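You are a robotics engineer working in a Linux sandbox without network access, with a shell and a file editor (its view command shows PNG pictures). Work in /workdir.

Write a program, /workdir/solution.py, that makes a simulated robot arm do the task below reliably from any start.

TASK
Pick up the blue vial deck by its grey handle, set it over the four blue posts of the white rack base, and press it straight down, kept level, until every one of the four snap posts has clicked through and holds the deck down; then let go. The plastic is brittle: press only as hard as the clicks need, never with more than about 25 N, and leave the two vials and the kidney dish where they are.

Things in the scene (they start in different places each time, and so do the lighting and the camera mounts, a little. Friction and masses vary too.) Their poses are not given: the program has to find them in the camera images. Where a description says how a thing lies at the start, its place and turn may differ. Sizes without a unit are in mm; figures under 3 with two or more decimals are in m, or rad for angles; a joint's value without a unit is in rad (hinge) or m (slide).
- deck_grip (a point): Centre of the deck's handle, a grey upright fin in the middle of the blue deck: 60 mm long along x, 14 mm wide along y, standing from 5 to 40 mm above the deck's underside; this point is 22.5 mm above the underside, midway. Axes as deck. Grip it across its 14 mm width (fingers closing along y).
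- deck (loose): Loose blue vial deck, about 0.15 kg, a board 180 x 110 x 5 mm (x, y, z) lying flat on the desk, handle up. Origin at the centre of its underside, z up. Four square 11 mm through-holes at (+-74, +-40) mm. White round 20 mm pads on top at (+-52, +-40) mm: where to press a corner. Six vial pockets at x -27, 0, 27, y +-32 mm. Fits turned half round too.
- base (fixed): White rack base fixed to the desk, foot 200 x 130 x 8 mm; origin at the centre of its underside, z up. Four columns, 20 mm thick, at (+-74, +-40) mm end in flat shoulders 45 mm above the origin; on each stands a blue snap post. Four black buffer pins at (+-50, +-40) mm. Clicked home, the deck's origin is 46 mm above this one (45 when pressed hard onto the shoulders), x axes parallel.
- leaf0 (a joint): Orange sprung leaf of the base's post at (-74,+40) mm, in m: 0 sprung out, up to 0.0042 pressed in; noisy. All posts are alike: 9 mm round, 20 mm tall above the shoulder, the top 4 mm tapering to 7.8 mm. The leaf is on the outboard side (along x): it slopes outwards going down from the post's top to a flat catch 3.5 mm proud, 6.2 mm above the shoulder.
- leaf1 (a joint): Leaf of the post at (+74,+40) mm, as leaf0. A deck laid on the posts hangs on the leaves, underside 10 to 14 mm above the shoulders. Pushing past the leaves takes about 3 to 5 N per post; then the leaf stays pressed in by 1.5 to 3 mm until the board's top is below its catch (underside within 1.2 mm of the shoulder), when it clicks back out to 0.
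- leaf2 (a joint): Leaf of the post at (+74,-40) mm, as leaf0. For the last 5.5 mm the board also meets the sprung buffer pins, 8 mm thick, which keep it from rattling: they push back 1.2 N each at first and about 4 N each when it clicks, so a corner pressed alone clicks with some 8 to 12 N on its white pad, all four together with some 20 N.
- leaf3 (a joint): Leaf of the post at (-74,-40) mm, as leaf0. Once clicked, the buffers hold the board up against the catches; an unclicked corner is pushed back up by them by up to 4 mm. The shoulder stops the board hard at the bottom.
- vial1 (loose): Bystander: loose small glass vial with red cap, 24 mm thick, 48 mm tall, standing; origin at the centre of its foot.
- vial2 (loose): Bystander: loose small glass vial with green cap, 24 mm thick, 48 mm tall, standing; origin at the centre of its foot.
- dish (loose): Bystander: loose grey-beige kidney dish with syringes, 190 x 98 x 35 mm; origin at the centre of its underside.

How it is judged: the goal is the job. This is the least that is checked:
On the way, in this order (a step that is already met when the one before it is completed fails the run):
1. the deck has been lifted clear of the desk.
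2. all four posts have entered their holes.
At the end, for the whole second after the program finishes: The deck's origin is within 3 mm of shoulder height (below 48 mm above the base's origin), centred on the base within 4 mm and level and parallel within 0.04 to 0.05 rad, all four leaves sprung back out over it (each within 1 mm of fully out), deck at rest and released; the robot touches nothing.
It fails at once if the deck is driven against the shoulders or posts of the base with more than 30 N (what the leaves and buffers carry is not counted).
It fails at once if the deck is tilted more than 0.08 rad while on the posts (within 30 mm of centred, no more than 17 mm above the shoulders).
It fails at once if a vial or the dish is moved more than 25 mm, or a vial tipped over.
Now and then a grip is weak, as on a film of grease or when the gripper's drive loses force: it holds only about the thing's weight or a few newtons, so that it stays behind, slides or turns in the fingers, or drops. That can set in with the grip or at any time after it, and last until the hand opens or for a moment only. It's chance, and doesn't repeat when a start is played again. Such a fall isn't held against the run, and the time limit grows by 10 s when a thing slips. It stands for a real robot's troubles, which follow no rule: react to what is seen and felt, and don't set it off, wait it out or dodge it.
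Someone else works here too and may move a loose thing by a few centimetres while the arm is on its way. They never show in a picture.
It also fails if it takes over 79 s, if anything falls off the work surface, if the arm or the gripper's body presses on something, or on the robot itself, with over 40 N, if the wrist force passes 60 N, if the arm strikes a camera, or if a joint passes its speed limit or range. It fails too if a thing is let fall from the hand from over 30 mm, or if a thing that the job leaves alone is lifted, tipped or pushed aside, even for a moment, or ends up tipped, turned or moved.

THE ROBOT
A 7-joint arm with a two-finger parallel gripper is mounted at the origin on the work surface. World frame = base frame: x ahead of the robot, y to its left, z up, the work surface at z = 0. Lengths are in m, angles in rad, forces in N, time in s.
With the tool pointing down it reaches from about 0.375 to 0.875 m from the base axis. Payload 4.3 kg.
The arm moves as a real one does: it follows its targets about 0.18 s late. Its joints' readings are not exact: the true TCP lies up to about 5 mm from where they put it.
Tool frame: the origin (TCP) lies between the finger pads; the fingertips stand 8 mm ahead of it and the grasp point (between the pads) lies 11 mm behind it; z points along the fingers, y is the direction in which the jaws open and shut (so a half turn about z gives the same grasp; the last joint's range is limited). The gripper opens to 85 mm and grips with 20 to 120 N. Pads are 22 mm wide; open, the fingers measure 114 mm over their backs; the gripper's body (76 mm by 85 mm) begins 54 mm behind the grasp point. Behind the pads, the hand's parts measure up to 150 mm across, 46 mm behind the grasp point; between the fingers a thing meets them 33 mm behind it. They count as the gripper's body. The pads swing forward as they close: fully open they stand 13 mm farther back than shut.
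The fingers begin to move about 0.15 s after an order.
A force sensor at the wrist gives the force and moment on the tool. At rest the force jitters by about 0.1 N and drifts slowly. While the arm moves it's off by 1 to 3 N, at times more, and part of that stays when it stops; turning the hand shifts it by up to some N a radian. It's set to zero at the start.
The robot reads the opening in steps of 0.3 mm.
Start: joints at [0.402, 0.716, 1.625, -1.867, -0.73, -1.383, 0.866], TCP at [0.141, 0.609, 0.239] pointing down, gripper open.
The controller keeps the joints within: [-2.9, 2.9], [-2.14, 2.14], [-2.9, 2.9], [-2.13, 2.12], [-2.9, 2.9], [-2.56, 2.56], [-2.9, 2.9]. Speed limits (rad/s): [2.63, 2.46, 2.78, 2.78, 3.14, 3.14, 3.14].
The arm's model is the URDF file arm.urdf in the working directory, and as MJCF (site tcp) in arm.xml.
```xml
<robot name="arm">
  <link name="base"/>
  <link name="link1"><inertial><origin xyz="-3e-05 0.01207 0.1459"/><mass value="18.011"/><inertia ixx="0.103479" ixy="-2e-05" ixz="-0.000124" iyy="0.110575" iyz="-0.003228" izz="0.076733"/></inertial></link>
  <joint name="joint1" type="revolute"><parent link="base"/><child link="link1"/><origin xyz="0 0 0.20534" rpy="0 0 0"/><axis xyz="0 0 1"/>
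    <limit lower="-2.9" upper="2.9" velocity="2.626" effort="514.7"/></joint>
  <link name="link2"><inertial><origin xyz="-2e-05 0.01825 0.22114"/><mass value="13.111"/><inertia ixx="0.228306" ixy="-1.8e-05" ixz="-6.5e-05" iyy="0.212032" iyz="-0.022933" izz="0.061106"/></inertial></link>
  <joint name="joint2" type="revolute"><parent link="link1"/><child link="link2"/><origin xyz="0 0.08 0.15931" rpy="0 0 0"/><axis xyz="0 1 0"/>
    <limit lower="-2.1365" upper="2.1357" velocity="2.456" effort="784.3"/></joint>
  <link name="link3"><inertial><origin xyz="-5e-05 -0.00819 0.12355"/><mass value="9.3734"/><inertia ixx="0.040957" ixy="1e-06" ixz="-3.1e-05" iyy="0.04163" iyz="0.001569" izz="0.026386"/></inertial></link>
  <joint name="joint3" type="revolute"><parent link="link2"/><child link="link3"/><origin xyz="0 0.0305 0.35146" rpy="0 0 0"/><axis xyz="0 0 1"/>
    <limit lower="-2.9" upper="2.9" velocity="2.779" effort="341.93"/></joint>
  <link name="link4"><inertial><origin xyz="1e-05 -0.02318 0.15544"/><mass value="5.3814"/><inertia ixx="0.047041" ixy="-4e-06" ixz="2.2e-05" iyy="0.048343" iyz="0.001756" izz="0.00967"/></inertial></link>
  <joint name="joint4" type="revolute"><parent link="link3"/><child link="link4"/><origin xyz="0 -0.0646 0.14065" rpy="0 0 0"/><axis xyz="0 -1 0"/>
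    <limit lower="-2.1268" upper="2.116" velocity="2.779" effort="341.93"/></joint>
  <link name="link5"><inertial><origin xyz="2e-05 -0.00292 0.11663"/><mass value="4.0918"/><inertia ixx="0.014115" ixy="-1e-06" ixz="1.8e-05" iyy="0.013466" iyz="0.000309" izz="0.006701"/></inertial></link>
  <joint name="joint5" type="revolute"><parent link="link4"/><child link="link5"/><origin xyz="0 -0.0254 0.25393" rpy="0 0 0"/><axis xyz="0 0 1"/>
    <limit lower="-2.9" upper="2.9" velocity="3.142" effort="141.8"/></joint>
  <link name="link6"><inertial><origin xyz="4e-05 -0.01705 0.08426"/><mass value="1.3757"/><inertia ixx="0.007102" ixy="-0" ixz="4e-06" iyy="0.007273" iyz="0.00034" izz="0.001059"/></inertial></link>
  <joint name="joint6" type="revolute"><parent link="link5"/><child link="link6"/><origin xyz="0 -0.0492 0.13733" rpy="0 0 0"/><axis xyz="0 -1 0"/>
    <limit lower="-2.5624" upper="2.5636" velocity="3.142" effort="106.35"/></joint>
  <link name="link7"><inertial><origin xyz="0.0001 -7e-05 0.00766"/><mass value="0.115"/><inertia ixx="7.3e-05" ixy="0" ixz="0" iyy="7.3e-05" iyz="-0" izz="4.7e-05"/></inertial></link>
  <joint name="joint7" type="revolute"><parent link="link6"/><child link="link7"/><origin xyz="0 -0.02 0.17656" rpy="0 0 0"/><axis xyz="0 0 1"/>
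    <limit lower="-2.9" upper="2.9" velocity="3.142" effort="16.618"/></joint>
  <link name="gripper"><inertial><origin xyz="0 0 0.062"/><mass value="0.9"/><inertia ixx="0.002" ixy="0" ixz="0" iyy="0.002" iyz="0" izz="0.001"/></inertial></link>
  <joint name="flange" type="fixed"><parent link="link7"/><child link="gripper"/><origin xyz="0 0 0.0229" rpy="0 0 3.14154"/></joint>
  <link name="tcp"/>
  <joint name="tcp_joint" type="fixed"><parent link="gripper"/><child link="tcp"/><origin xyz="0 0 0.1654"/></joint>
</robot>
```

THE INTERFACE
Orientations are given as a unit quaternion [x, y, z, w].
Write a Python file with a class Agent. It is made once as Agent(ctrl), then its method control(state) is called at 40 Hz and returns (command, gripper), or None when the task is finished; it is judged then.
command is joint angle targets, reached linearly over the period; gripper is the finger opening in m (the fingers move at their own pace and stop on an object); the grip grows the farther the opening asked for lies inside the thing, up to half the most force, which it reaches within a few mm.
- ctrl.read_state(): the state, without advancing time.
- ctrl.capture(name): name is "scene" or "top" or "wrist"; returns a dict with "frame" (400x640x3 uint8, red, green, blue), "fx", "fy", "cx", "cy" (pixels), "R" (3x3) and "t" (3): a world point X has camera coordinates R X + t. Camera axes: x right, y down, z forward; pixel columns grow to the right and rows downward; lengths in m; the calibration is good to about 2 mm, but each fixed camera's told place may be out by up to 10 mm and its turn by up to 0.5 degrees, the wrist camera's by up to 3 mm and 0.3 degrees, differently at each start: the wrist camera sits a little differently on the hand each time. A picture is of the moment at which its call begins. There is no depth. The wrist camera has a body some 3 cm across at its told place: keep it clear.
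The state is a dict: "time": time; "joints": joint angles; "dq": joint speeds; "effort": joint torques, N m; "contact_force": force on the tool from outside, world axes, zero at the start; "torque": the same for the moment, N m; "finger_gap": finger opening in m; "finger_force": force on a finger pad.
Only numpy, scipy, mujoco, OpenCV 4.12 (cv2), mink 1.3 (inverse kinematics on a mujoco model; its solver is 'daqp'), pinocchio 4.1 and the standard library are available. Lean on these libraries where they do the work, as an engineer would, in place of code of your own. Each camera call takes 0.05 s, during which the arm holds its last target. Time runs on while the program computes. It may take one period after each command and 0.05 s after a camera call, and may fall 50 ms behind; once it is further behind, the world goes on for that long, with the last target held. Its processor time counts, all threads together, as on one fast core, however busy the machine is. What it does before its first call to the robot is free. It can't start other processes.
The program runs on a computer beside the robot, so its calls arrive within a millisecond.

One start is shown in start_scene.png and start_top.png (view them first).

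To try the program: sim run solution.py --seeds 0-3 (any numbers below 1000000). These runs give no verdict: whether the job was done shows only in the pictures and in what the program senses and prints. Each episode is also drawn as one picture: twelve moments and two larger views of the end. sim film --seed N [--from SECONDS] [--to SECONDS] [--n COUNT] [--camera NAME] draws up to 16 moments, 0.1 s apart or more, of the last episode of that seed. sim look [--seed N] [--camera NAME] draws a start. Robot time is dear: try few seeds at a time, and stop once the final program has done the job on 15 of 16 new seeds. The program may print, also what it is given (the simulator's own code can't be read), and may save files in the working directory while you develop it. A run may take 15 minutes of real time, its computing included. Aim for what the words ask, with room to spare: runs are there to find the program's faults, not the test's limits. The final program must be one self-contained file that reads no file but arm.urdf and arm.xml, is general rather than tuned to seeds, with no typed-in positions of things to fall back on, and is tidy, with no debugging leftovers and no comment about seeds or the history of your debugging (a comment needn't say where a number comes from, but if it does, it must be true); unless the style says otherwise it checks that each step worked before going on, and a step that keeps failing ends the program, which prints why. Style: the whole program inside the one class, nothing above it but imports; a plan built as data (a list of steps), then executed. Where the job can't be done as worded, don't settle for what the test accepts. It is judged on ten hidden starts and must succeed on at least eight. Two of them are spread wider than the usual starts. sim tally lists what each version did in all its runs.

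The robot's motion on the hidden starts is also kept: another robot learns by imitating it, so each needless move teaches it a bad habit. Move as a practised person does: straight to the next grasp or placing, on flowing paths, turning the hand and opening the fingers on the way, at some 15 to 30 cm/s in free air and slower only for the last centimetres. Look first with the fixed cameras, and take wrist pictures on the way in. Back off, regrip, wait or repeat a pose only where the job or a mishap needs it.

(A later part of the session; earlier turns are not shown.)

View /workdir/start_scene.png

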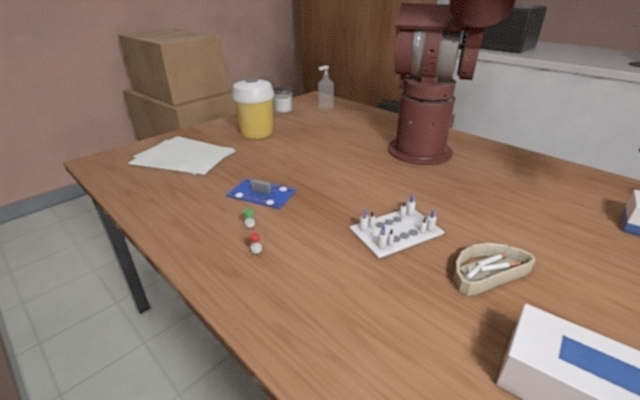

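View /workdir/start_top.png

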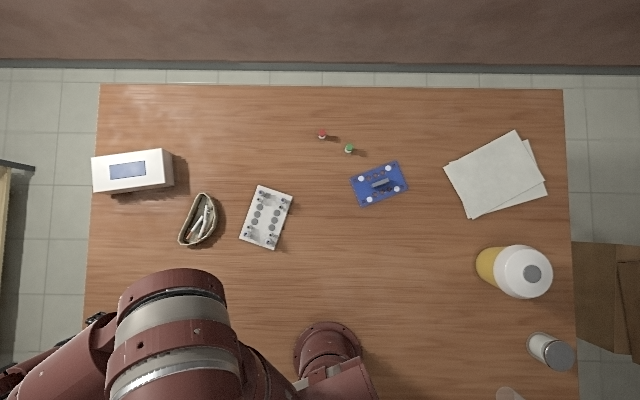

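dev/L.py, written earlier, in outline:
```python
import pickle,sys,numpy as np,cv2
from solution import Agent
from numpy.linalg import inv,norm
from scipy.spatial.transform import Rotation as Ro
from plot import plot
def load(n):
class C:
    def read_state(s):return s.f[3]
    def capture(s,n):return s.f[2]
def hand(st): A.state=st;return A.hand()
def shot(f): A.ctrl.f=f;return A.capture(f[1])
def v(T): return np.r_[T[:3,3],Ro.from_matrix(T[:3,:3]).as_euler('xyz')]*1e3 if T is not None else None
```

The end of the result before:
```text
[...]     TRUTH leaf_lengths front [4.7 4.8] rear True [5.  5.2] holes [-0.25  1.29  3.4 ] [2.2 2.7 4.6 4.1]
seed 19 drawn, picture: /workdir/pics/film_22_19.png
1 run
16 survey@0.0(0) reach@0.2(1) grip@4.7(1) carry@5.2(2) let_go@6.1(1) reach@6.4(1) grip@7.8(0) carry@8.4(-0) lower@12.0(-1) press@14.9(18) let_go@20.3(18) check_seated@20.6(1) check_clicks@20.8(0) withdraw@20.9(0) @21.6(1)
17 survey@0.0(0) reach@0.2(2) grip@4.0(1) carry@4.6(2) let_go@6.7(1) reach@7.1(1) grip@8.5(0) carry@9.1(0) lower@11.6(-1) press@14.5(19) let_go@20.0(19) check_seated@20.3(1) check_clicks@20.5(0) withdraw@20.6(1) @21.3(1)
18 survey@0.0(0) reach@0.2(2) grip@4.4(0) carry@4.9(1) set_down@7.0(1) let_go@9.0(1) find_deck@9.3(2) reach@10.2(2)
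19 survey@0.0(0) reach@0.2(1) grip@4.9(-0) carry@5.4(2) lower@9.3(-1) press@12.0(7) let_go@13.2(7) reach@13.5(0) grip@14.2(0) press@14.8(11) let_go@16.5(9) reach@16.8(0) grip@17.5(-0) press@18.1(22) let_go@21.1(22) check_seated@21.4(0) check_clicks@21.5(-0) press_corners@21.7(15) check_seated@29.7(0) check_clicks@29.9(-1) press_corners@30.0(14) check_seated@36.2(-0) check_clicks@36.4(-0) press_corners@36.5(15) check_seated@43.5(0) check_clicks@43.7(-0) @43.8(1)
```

```bash
cd /workdir; python3 dev/L.py 18 6 13 | tail -32 | cut -c1-175; python3 dev/L.py 19 11.5 22 | awk '$2>12 && $2<22' | cut -c1-110; python3 - <<'E'
import sys;sys.path.insert(0,'dev')
from L import *
S,F=load(18);I=[i for i,f in enumerate(F) if f[0]>6.6];sheet(F,I[:16],'b.png',4,None,.75)
E
```

View /workdir/b.png

View /workdir/a.png

```text
7 3.97 reach [535.27 -59.1   52.49] deck [ 537.9   -55.41    1.6     2.43    2.06 -448.99] base [ 525.    160.      0.      0.      0.   -327.25] 44.9 0.0
8 4.22 reach [535.29 -58.25  26.94] deck [ 538.1   -55.53    1.97    3.62    0.97 -448.91] base [ 525.    160.      0.      0.      0.   -327.25] 44.9 0.0
9 4.37 grip [536.56 -57.31  21.6 ] deck [ 538.22  -55.49    2.3     2.21    1.55 -449.05] base [ 525.    160.      0.      0.      0.   -327.25] 44.9 0.0
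10 4.94 carry [538.44 -55.7   21.47] deck [ -0.44  -2.36 -19.01   0.88   4.58  -2.21] base [ 525.    160.      0.      0.      0.   -327.25] 14.0 7.0
11 5.09 carry [538.09 -56.58  21.64] deck [ -0.44  -2.36 -19.04   0.37   4.39  -2.15] base [ 525.    160.      0.      0.      0.   -327.25] 13.6 15.5
12 5.27 carry [538.46 -56.55  23.21] deck [ -0.44  -2.35 -19.06   0.77   4.18  -2.29] base [ 525.    160.      0.      0.      0.   -327.25] 13.6 15.5
13 5.44 carry [541.24 -53.84  37.98] deck [ -0.44  -2.36 -19.05   1.94   4.2   -2.4 ] base [ 525.    160.      0.      0.      0.   -327.25] 13.6 15.5
14 5.62 carry [541.52 -52.61  69.42] deck [ -0.43  -2.37 -19.1    2.2    4.06  -2.36] base [ 525.    160.      0.      0.      0.   -327.25] 13.0 60.1
15 5.79 carry [541.66 -45.83  98.85] deck [ -0.43  -2.38 -19.12   2.74   4.14  -2.31] base [ 525.    160.      0.      0.      0.   -327.25] 13.0 60.2
16 5.97 carry [527.38 -24.42 106.64] deck [ -0.44  -2.38 -19.16   2.56   4.13  -2.35] base [ 525.    160.      0.      0.      0.   -327.25] 13.0 60.2
17 6.14 carry [509.18  17.97 104.23] deck [ -0.44  -2.37 -19.14   3.02   4.3   -2.43] base [ 518.72  151.28    2.27    2.81    1.85 -347.24] 13.0 60.3
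18 6.32 carry [498.01  64.42 104.39] deck [ -0.43  -2.36 -19.12   3.49   4.78  -2.42] base [ 518.5   150.99    2.1     1.87    2.99 -347.89] 13.0 60.3
19 6.49 carry [493.8   93.23 104.51] deck [ -0.4   -2.36 -19.13   3.74   4.38  -2.53] base [ 518.05  149.93    3.01    0.36    4.43 -348.13] 13.0 60.3
20 6.67 carry [500.42 108.82 106.55] deck [ -1.1   -1.09 -39.54  23.49   8.45  -0.85] base [ 518.07  149.59    3.28   -0.1     5.35 -348.08] 14.6 0.0
21 6.99 set_down [511.31 132.46 105.84] deck [  -1.79   -7.31  -40.18 -131.18    4.28   -3.24] base [ 518.07  149.59    3.28   -0.1     5.35 -348.08] 14.6 1.1
22 7.22 set_down [511.14 134.14 106.13] deck [  -1.76   -7.14  -40.27 -129.46    4.92   -2.34] base [ 518.07  149.59    3.28   -0.1     5.35 -348.08] 14.6 0.4
23 7.47 set_down [509.81 136.14 111.42] deck [   0.14   -8.58  -47.   -184.23    1.7    -2.82] base [ 518.07  149.59    3.28   -0.1     5.35 -348.08] 14.6 0.0
24 7.72 set_down [512.64 137.09 131.43] deck [   0.14   -8.58  -47.   -184.23    1.7    -2.82] base [ 518.07  149.59    3.28   -0.1     5.35 -348.08] 14.6 0.0
25 7.97 set_down [512.6  135.54 139.94] deck [   0.14   -8.58  -47.   -184.23    1.7    -2.82] base [ 518.07  149.59    3.28   -0.1     5.35 -348.08] 14.6 0.0
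26 8.22 set_down [510.51 123.38 138.85] deck [   0.14   -8.58  -47.   -184.23    1.7    -2.82] base [ 518.07  149.59    3.28   -0.1     5.35 -348.08] 14.6 0.0
27 8.47 set_down [516.04  84.09 138.86] deck [   0.14   -8.58  -47.   -184.23    1.7    -2.82] base [ 518.07  149.59    3.28   -0.1     5.35 -348.08] 14.6 0.0
28 8.72 set_down [523.57  22.73 137.54] deck [   0.14   -8.58  -47.   -184.23    1.7    -2.82] base [ 518.07  149.59    3.28   -0.1     5.35 -348.08] 4.9 0.0
29 9.32 find_deck [533.49 -36.33 135.86] deck [ 506.82  127.76   64.48 -190.96    4.94 -344.27] base [ 518.07  149.59    3.28   -0.1     5.35 -348.08] 22.1 0.0
30 10.22 reach [535.99 -39.   217.35] deck [ 520.    160.      0.      0.      0.   -327.25] base [ 518.07  149.59    3.28   -0.1     5.35 -348.08] 44.9 0.0
32 10.49 reach [533.89 -37.92 219.88] deck [ 520.    160.      0.      0.      0.   -327.25] base [ 518.07  149.59    3.28   -0.1     5.35 -348.08] 44.9 0.0
33 10.74 reach [535.35 -31.31 217.66] deck [ 520.    160.      0.      0.      0.   -327.25] base [ 518.07  149.59    3.28   -0.1     5.35 -348.08] 44.9 0.0
34 10.99 reach [533.57   1.98 195.62] deck [ 520.    160.      0.      0.      0.   -327.25] base [ 518.07  149.59    3.28   -0.1     5.35 -348.08] 44.9 0.0
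35 11.24 reach [529.3   59.48 158.43] deck [ 520.    160.      0.      0.      0.   -327.25] base [ 518.07  149.59    3.28   -0.1     5.35 -348.08] 44.9 0.0
36 11.49 reach [519.58 116.14 117.24] deck [ 508.09  140.12   45.19 -741.81    3.48 -347.68] base [ 518.07  149.59    3.28   -0.1     5.35 -348.08] 44.9 0.0
37 11.74 reach [514.67 146.83  92.78] deck [ 507.83  138.59   46.24 -744.8     6.08 -350.94] base [ 518.07  149.59    3.28   -0.1     5.35 -348.08] 44.9 0.0
38 11.99 reach [514.46 152.93 103.88] deck [ 508.22  139.13   47.97 -741.58    0.15 -349.14] base [ 518.07  149.59    3.28   -0.1     5.35 -348.08] 44.9 0.0
39 12.24 reach [513.4  152.33 106.67] deck [ 508.46  139.79   47.73 -738.05   -1.04 -348.11] base [ 518.07  149.59    3.28   -0.1     5.35 -348.08] 44.9 0.0
38 12.18 press [533.37 228.94  78.31] deck [ -0.04  -0.33 -18.82  -4.25  -1.02  -3.11] base [ 534.62  230.87  
39 12.43 press [533.46 229.3   76.86] deck [  0.37  -0.75 -19.9  -12.05 -14.76  -2.63] base [ 534.62  230.87  
40 12.68 press [534.21 229.15  75.53] deck [ -0.15  -0.71 -19.17 -13.34  -8.44  -0.93] base [ 534.62  230.87  
41 12.93 press [534.33 229.15  74.  ] deck [ -0.33  -0.69 -17.67 -14.36  -7.28  -1.4 ] base [ 534.62  230.87  
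42 13.18 let_go [534.37 229.14  72.39] deck [ 533.94  229.02   56.3     9.47   -7.21 -368.14] base [ 534.62  2
43 13.46 reach [534.25 229.17  70.88] deck [ 533.86  229.01   57.35    5.01   -6.27 -369.91] base [ 534.62  23
44 13.68 reach [534.2  229.21  70.8 ] deck [ 533.89  229.04   57.35    1.59   -5.51 -370.53] base [ 534.62  23
45 13.93 reach [534.92 228.25  71.61] deck [ 534.07  228.71   57.5     0.18   -6.08 -369.72] base [ 534.62  23
46 14.18 grip [535.13 229.8   74.08] deck [ 533.77  229.14   57.47   -0.72   -5.36 -369.66] base [ 534.62  230
47 14.76 press [534.08 230.91  77.41] deck [  0.24  -0.43 -19.73  -2.    -1.53  -3.19] base [ 534.62  230.87  
48 14.98 press [534.36 230.69  77.85] deck [  0.22  -0.44 -19.76  -1.95  -1.14  -3.26] base [ 534.62  230.87  
49 15.23 press [534.42 231.68  77.08] deck [  0.26  -0.46 -19.79  -3.25  -2.48  -3.4 ] base [ 534.62  230.87  
50 15.48 press [534.15 230.82  75.6 ] deck [  0.28  -0.45 -19.83  -4.35  -3.17  -3.47] base [ 534.62  230.87  
51 15.73 press [533.39 230.16  73.56] deck [  0.28  -0.42 -19.84  -5.38  -3.44  -3.26] base [ 534.62  230.87  
52 15.98 press [532.75 229.29  71.59] deck [  0.22  -0.43 -19.85  -4.7   -1.54  -3.1 ] base [ 534.62  230.87  
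53 16.23 press [532.64 229.04  69.1 ] deck [  0.53  -0.2  -18.29  -0.03  -1.51  -0.77] base [ 534.62  230.87  
54 16.48 let_go [532.86 228.88  67.97] deck [ 533.42  228.89   50.54   24.65    3.8  -369.65] base [ 534.62  2
55 16.76 reach [533.05 228.38  67.25] deck [ 533.67  228.73   50.66   19.26    4.81 -369.88] base [ 534.62  23
56 16.98 reach [533.17 228.34  67.1 ] deck [ 533.81  228.95   50.68   11.42    3.42 -369.61] base [ 534.62  23
57 17.23 reach [534.06 230.05  67.56] deck [ 533.84  228.92   50.71   10.01    3.25 -370.58] base [ 534.62  23
58 17.48 grip [535.71 227.36  68.45] deck [ 533.7   228.89   50.67    8.3     4.44 -369.62] base [ 534.62  230
59 18.06 press [534.24 229.93  70.89] deck [ -0.06  -0.74 -19.67 -15.64   0.06  -4.15] base [ 534.62  230.87  
60 18.28 press [534.22 230.22  71.08] deck [ -0.06  -0.68 -19.69 -15.59   0.05  -4.06] base [ 534.62  230.87  
61 18.53 press [533.92 232.24  70.13] deck [ -0.03  -0.72 -19.68 -15.97  -0.06  -5.33] base [ 534.62  230.87  
62 18.78 press [533.93 232.21  69.69] deck [ -0.01  -0.78 -19.66 -16.95  -0.37  -6.25] base [ 534.62  230.87  
63 19.03 press [533.95 232.21  69.62] deck [ -0.01  -0.85 -19.67 -17.92  -0.86  -6.91] base [ 534.62  230.87  
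64 19.28 press [534.06 232.07  69.38] deck [ -0.02  -0.87 -19.7  -18.68  -0.97  -7.41] base [ 534.62  230.87  
65 19.53 press [534.3  231.86  68.33] deck [ -0.03  -0.86 -19.7  -18.44  -0.52  -7.82] base [ 534.62  230.87  
66 19.78 press [534.45 231.7   67.67] deck [ -0.07  -0.83 -19.7  -17.79   0.28  -8.08] base [ 534.62  230.87  
67 20.03 press [534.47 231.64  67.17] deck [ -0.1   -0.81 -19.72 -16.49   1.11  -8.25] base [ 534.62  230.87  
68 20.28 press [534.46 231.58  66.69] deck [ -0.11  -0.79 -19.72 -16.15   1.31  -8.33] base [ 534.62  230.87  
69 20.53 press [534.58 231.53  66.32] deck [ -0.09  -0.78 -19.71 -15.85   0.6   -8.36] base [ 534.62  230.87  
70 20.78 press [534.61 231.49  66.17] deck [ -0.06  -0.78 -19.69 -15.14  -0.16  -8.41] base [ 534.62  230.87  
71 20.93 press [534.57 231.46  66.09] deck [ -0.03  -0.77 -19.67 -15.4   -0.98  -8.3 ] base [ 534.62  230.87  
72 21.01 press [534.59 231.45  66.11] deck [ -0.01  -0.76 -19.68 -15.32  -1.66  -8.2 ] base [ 534.62  230.87  
73 21.08 let_go [534.59 231.46  66.11] deck [ 534.57  231.53   46.42   24.24    0.07 -368.87] base [ 534.62  2
74 21.38 check_seated [535.18 231.41  65.82] deck [ 534.61  231.43   47.14   17.03   -0.31 -369.63] base [ 534
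75 21.46 check_seated [535.06 231.17  65.16] deck [ 534.41  231.39   46.99   14.39   -0.34 -369.9 ] base [ 534
76 21.53 check_clicks [534.34 230.03  64.15] deck [ 534.46  231.24   46.97   13.54   -1.12 -370.08] base [ 534
```

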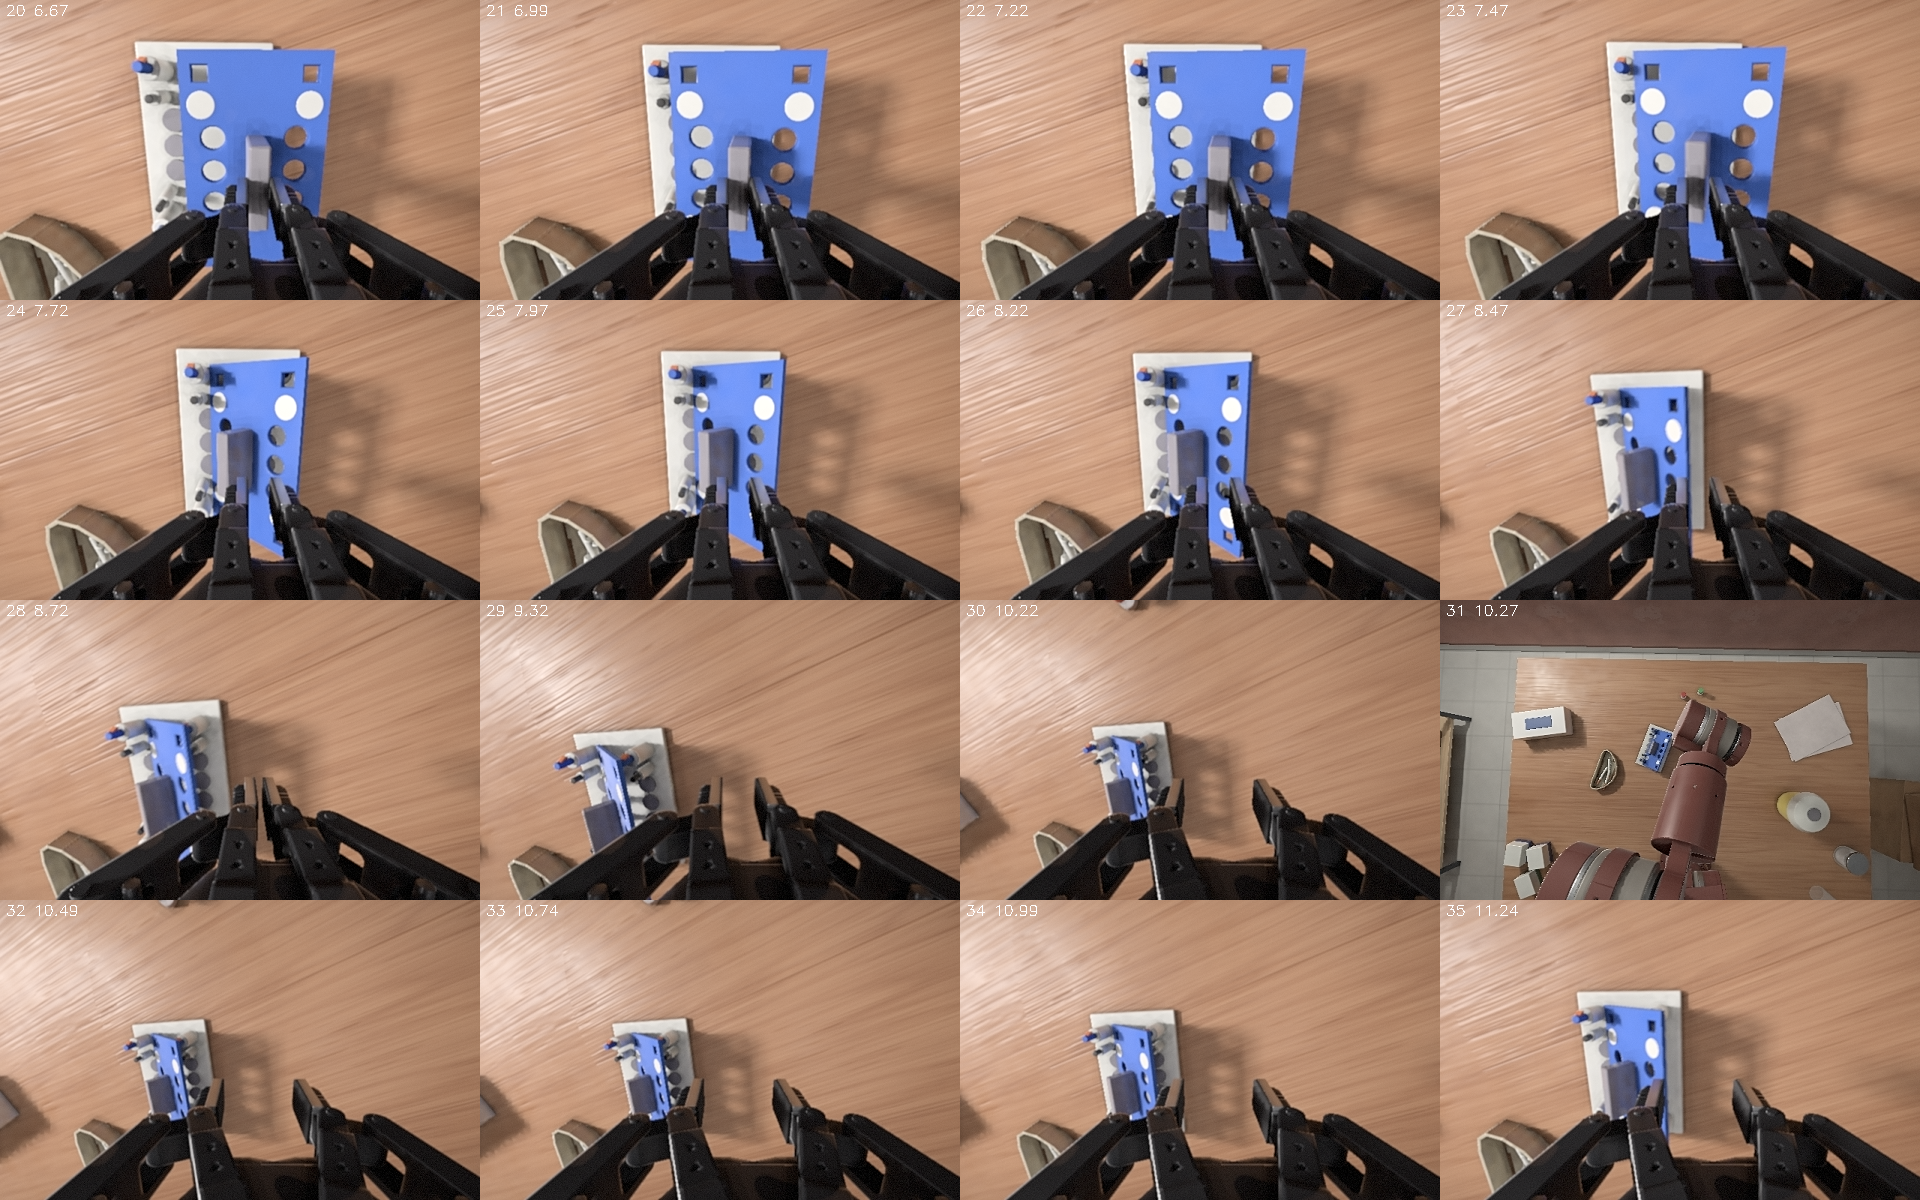

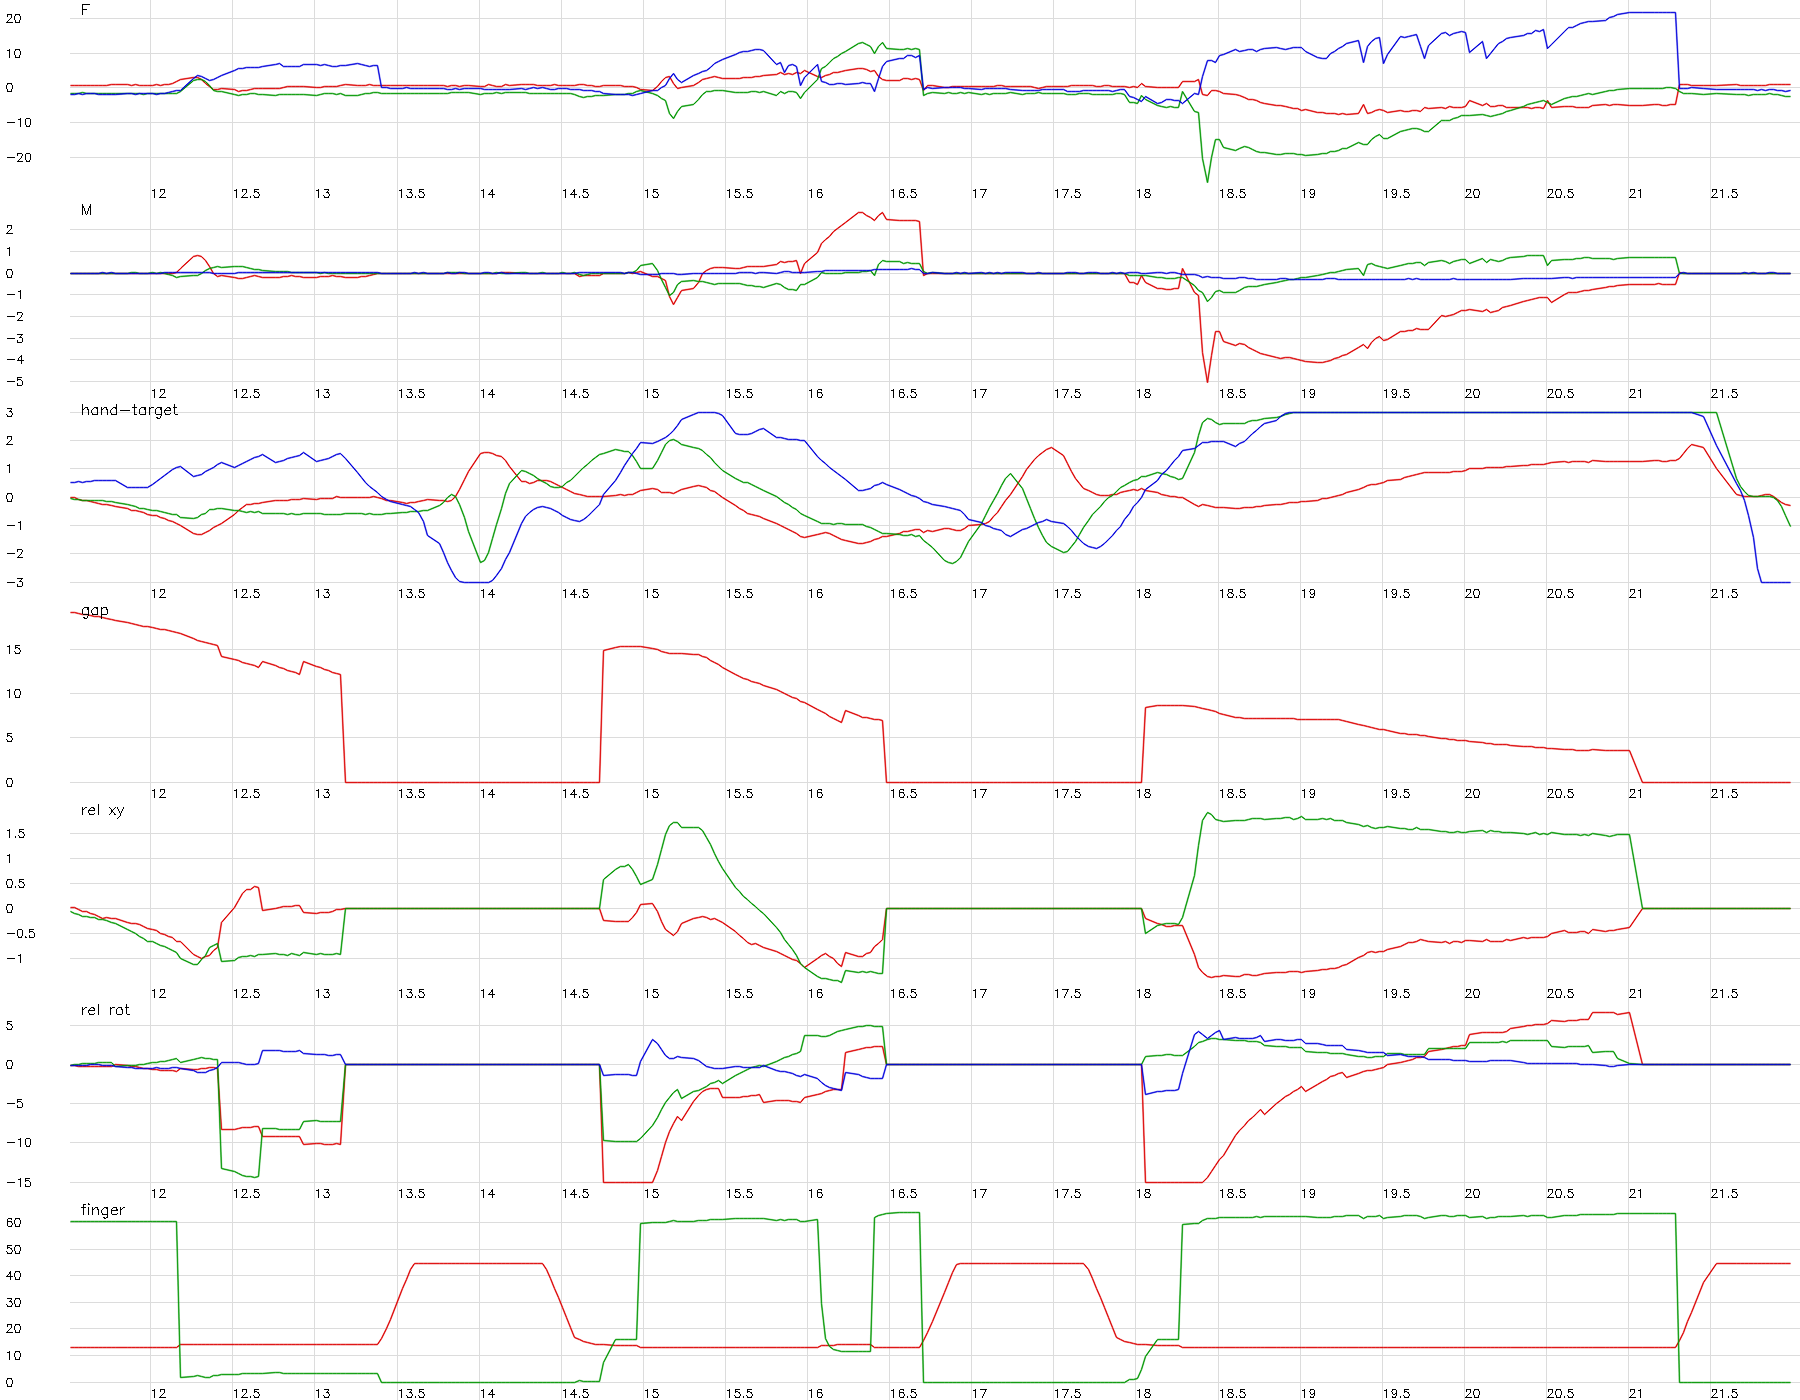

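```bash
cd /workdir; python3 dev/L.py 19 4 9 | grep "carry\|lower" | tail -22| cut -c1-170; cat > dev/t11.py <<'E'
from L import *
S,F=load(19);D={s[0]['time']:s for s in S};o=[]
for s in S[::8]:
    if 10<s[0]['time']<12.3: print('%.1f'%s[0]['time'],(s[0]['joints']-s[2][0])*1e3,s[2][0]*1e3)
for i,nm in((22,'base'),(23,'base'),(71,'deck'),(76,'deck')):
    e=D[F[i][0]][4];A.deck=e['deck'];A.base=e['base'];A.base_view=None;sh=shot(F[i])
    if nm=='base':A.track_base(sh)
    p,a,s,_=A.match(sh,nm,e[nm],2);r=((A.project(sh,e[nm],p)-s)*a).sum(1)
    im=sh['frame'][...,::-1].copy();im[np.isnan(sh['layers'][...,0])]//=2;im=cv2.resize(im,None,fx=3,fy=3,interpolation=cv2.INTER_CUBIC)
    for q,n,x in zip(s,a,r): q=q*3+1;cv2.circle(im,q.round().astype(int),2,(0,255,0),-1);cv2.line(im,q.round().astype(int),(q+n*x*30).round().astype(int),(0,0,255))
    o.append(im[:950,0:950] if nm=='base' else im[:950,550:1500])
cv2.imwrite('b.png',np.vstack([np.hstack(o[:2]),np.hstack(o[2:])]))
for n in range(7,20):
    S,F=load(n);Z=[s for s in S if s[3]=='lower']
    if Z: e=Z[-1][4];print(n,v(e['base'])[2:],v(A.DOWN@e['held']),v(hand(Z[-1][0])@A.DOWN)[3:5])
E
python3 dev/t11.py
```

View /workdir/b.png

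```text
16 7.16 carry [471.62 -40.23 103.48] deck [ -0.16  -0.41 -18.76   2.12   0.19  -2.59] base [ 545.    245.      0.      0.      0.   -327.25] 13.0 60.5
17 7.33 carry [476.97   2.22 103.55] deck [ -0.15  -0.41 -18.79   2.2    0.31  -2.63] base [ 545.    245.      0.      0.      0.   -327.25] 13.0 60.5
18 7.51 carry [484.39  45.54 103.63] deck [ -0.14  -0.4  -18.81   2.51   0.29  -2.73] base [ 545.    245.      0.      0.      0.   -327.25] 13.0 60.5
19 7.68 carry [491.97  91.83 103.37] deck [ -0.13  -0.39 -18.86   1.15   0.23  -2.86] base [ 536.2   233.95   -1.5    22.5     3.95 -370.99] 13.0 60.5
20 7.86 carry [500.12 133.41 103.19] deck [ -0.13  -0.38 -18.87   1.38   0.34  -2.95] base [ 536.    233.53   -1.7    21.32    2.33 -369.41] 13.0 60.5
21 8.03 carry [506.66 160.9  102.62] deck [ -0.12  -0.36 -18.86   1.22   0.35  -3.26] base [ 536.    233.53   -1.7    21.32    2.33 -369.41] 13.0 60.5
22 8.21 carry [512.65 178.8  102.51] deck [ -0.11  -0.36 -18.86   0.6    0.1   -3.24] base [ 536.    233.53   -1.7    21.32    2.33 -369.41] 13.0 60.5
23 8.38 carry [519.69 194.55 102.48] deck [ -0.11  -0.37 -18.9   -0.39  -0.44  -3.11] base [ 535.07  231.84   -2.19   18.69    1.52 -368.97] 13.0 60.5
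24 8.56 carry [526.52 211.53 101.94] deck [ -0.11  -0.36 -18.83  -0.04   0.05  -3.06] base [ 535.07  231.84   -2.19   18.69    1.52 -368.97] 13.0 60.5
25 8.73 carry [531.59 224.26 101.38] deck [ -0.12  -0.35 -18.85  -1.21   0.07  -3.14] base [ 535.07  231.84   -2.19   18.69    1.52 -368.97] 13.0 60.5
26 8.91 carry [534.26 229.35 100.71] deck [ -0.11  -0.35 -18.85  -1.86   0.25  -3.14] base [ 535.07  231.84   -2.19   18.69    1.52 -368.97] 13.0 60.5
27 9.08 carry [534.33 230.09  98.17] deck [ -0.12  -0.34 -18.86  -2.63   0.32  -3.18] base [ 535.07  231.84   -2.19   18.69    1.52 -368.97] 13.0 60.5
28 9.41 lower [533.92 230.13  90.15] deck [ -0.11  -0.35 -18.88  -2.58   0.22  -3.2 ] base [ 534.92  231.32   -2.19   18.69    1.52 -368.97] 13.0 60.5
29 9.63 lower [534.29 230.11  86.77] deck [ -0.11  -0.34 -18.86  -2.92   0.41  -3.25] base [ 534.7   231.02   -2.19   18.69    1.52 -368.97] 13.0 60.5
30 9.86 lower [534.65 230.14  85.92] deck [ -0.11  -0.34 -18.86  -3.06   0.5   -3.28] base [ 534.62  230.87   -2.19   18.69    1.52 -368.97] 13.0 60.5
31 10.08 lower [534.82 229.97  85.14] deck [ -0.11  -0.35 -18.86  -3.64   0.36  -3.12] base [ 534.55  230.79   -2.19   18.69    1.52 -368.97] 13.0 60.5
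32 10.31 lower [534.85 229.92  84.45] deck [ -0.11  -0.34 -18.87  -4.72   0.33  -3.08] base [ 534.55  230.72   -2.19   18.69    1.52 -368.97] 13.0 60.5
33 10.53 lower [534.9  229.84  83.89] deck [ -0.11  -0.34 -18.86  -4.92   0.5   -3.03] base [ 534.55  230.72   -2.19   18.69    1.52 -368.97] 13.0 60.5
34 10.76 lower [535.01 229.83  83.35] deck [ -0.12  -0.34 -18.87  -5.3    0.22  -2.94] base [ 534.62  230.79   -2.19   18.69    1.52 -368.97] 13.0 60.5
35 10.98 lower [534.95 229.8   82.73] deck [ -0.12  -0.34 -18.86  -5.12   0.28  -2.93] base [ 534.62  230.87   -2.19   18.69    1.52 -368.97] 13.0 60.5
36 11.38 lower [534.5  229.6   81.35] deck [ -0.1   -0.33 -18.86  -5.14   0.23  -2.97] base [ 534.62  230.87   -2.19   18.69    1.52 -368.97] 13.0 60.5
37 11.78 lower [534.04 229.38  79.93] deck [ -0.08  -0.33 -18.86  -4.8   -0.37  -3.06] base [ 534.62  230.87   -2.19   18.69    1.52 -368.97] 13.0 60.5
10.1 [-0.69 -1.73  1.69  0.87 -2.96 -1.19  2.66] [  714.2    839.27  -393.07 -1569.88   429.82  -803.87   506.43]
10.4 [-0.26 -1.13  1.25  1.16 -2.7  -0.84  2.37] [  714.61   840.76  -394.76 -1570.15   433.45  -802.79   503.23]
10.6 [-0.35 -1.16  1.25  1.32 -2.58 -0.84  2.28] [  715.06   842.25  -396.41 -1570.35   437.    -801.65   500.12]
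10.9 [-0.44 -1.42  1.28  1.04 -2.57 -0.42  2.15] [  715.61   843.99  -398.05 -1570.01   440.23  -801.02   497.51]
11.1 [-0.67 -1.55  1.36  0.42 -2.32 -0.31  1.76] [  716.42   845.95  -399.76 -1569.42   443.16  -800.63   495.38]
11.3 [-0.85 -1.93  1.7  -0.09 -2.71 -0.41  1.98] [  717.28   847.89  -401.47 -1568.9    445.94  -800.21   493.35]
11.6 [-0.7  -1.59  1.48 -0.59 -2.53 -0.38  1.89] [  718.1    849.82  -403.19 -1568.41   448.76  -799.8    491.2 ]
11.8 [-0.76 -2.    1.72 -1.17 -2.76 -0.24  2.11] [  718.89   851.79  -404.9  -1567.83   451.56  -799.53   489.08]
12.0 [-0.93 -2.56  2.14 -2.24 -3.54  0.11  2.64] [  719.87   854.54  -407.16 -1566.74   455.22  -799.61   486.31]
12.3 [-1.38 -3.64  2.94 -3.36 -4.47 -0.61  3.5 ] [  721.75   859.03  -411.07 -1565.46   461.62  -798.85   481.55]
7 [   1.51   -1.86    4.45 -230.41] [  0.01  -0.93 -20.04  -6.21   4.33   3.5 ] [4.71 0.11]
8 [  0.04   3.45   0.48 211.96] [ -0.15  -0.81 -19.38  -8.41  -3.45  -2.37] [12.36  3.54]
9 [  0.34  -0.01  -3.92 206.34] [  0.09  -3.19 -19.59  -1.54  -4.23   1.46] [ 0.12 -0.06]
10 [  -2.72    6.86    2.34 -291.74] [ -0.4    0.08 -19.97   3.55   1.69   0.85] [3.73 0.3 ]
11 [  -1.78  -10.68    2.62 -390.32] [ -0.23  -2.74 -19.11 -11.16   1.85   0.72] [0.85 0.33]
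12 [   1.61   -0.01    0.59 -272.93] [ -0.12  -1.52 -20.14  -2.49   0.3   -1.74] [2.57 0.64]
13 [   1.21   -3.2    -1.18 -204.97] [ -0.39  -3.4  -19.85  -3.26   0.92  -0.41] [ 0.36 -2.77]
14 [  0.73   0.68  -1.34 273.05] [ -0.36  -2.55 -20.32   2.08  -3.52  -0.05] [-1.27  1.77]
15 [   0.12   -7.22    2.32 -377.26] [  0.11   0.99 -18.7   -2.33   6.09  -0.23] [-4.97 -4.01]
16 [   1.31   -4.64    2.25 -136.62] [  0.55  -1.34 -19.04  -7.86   4.13  -0.08] [ 3.55 -2.22]
17 [   2.2     4.31    3.16 -122.99] [  0.22  -1.41 -19.42  -5.57   1.47  -1.41] [9.87 1.48]
19 [  -2.19   18.69    1.52 -368.97] [ -0.08  -0.33 -18.86  -4.8   -0.37  -3.06] [22.95  1.97]
```

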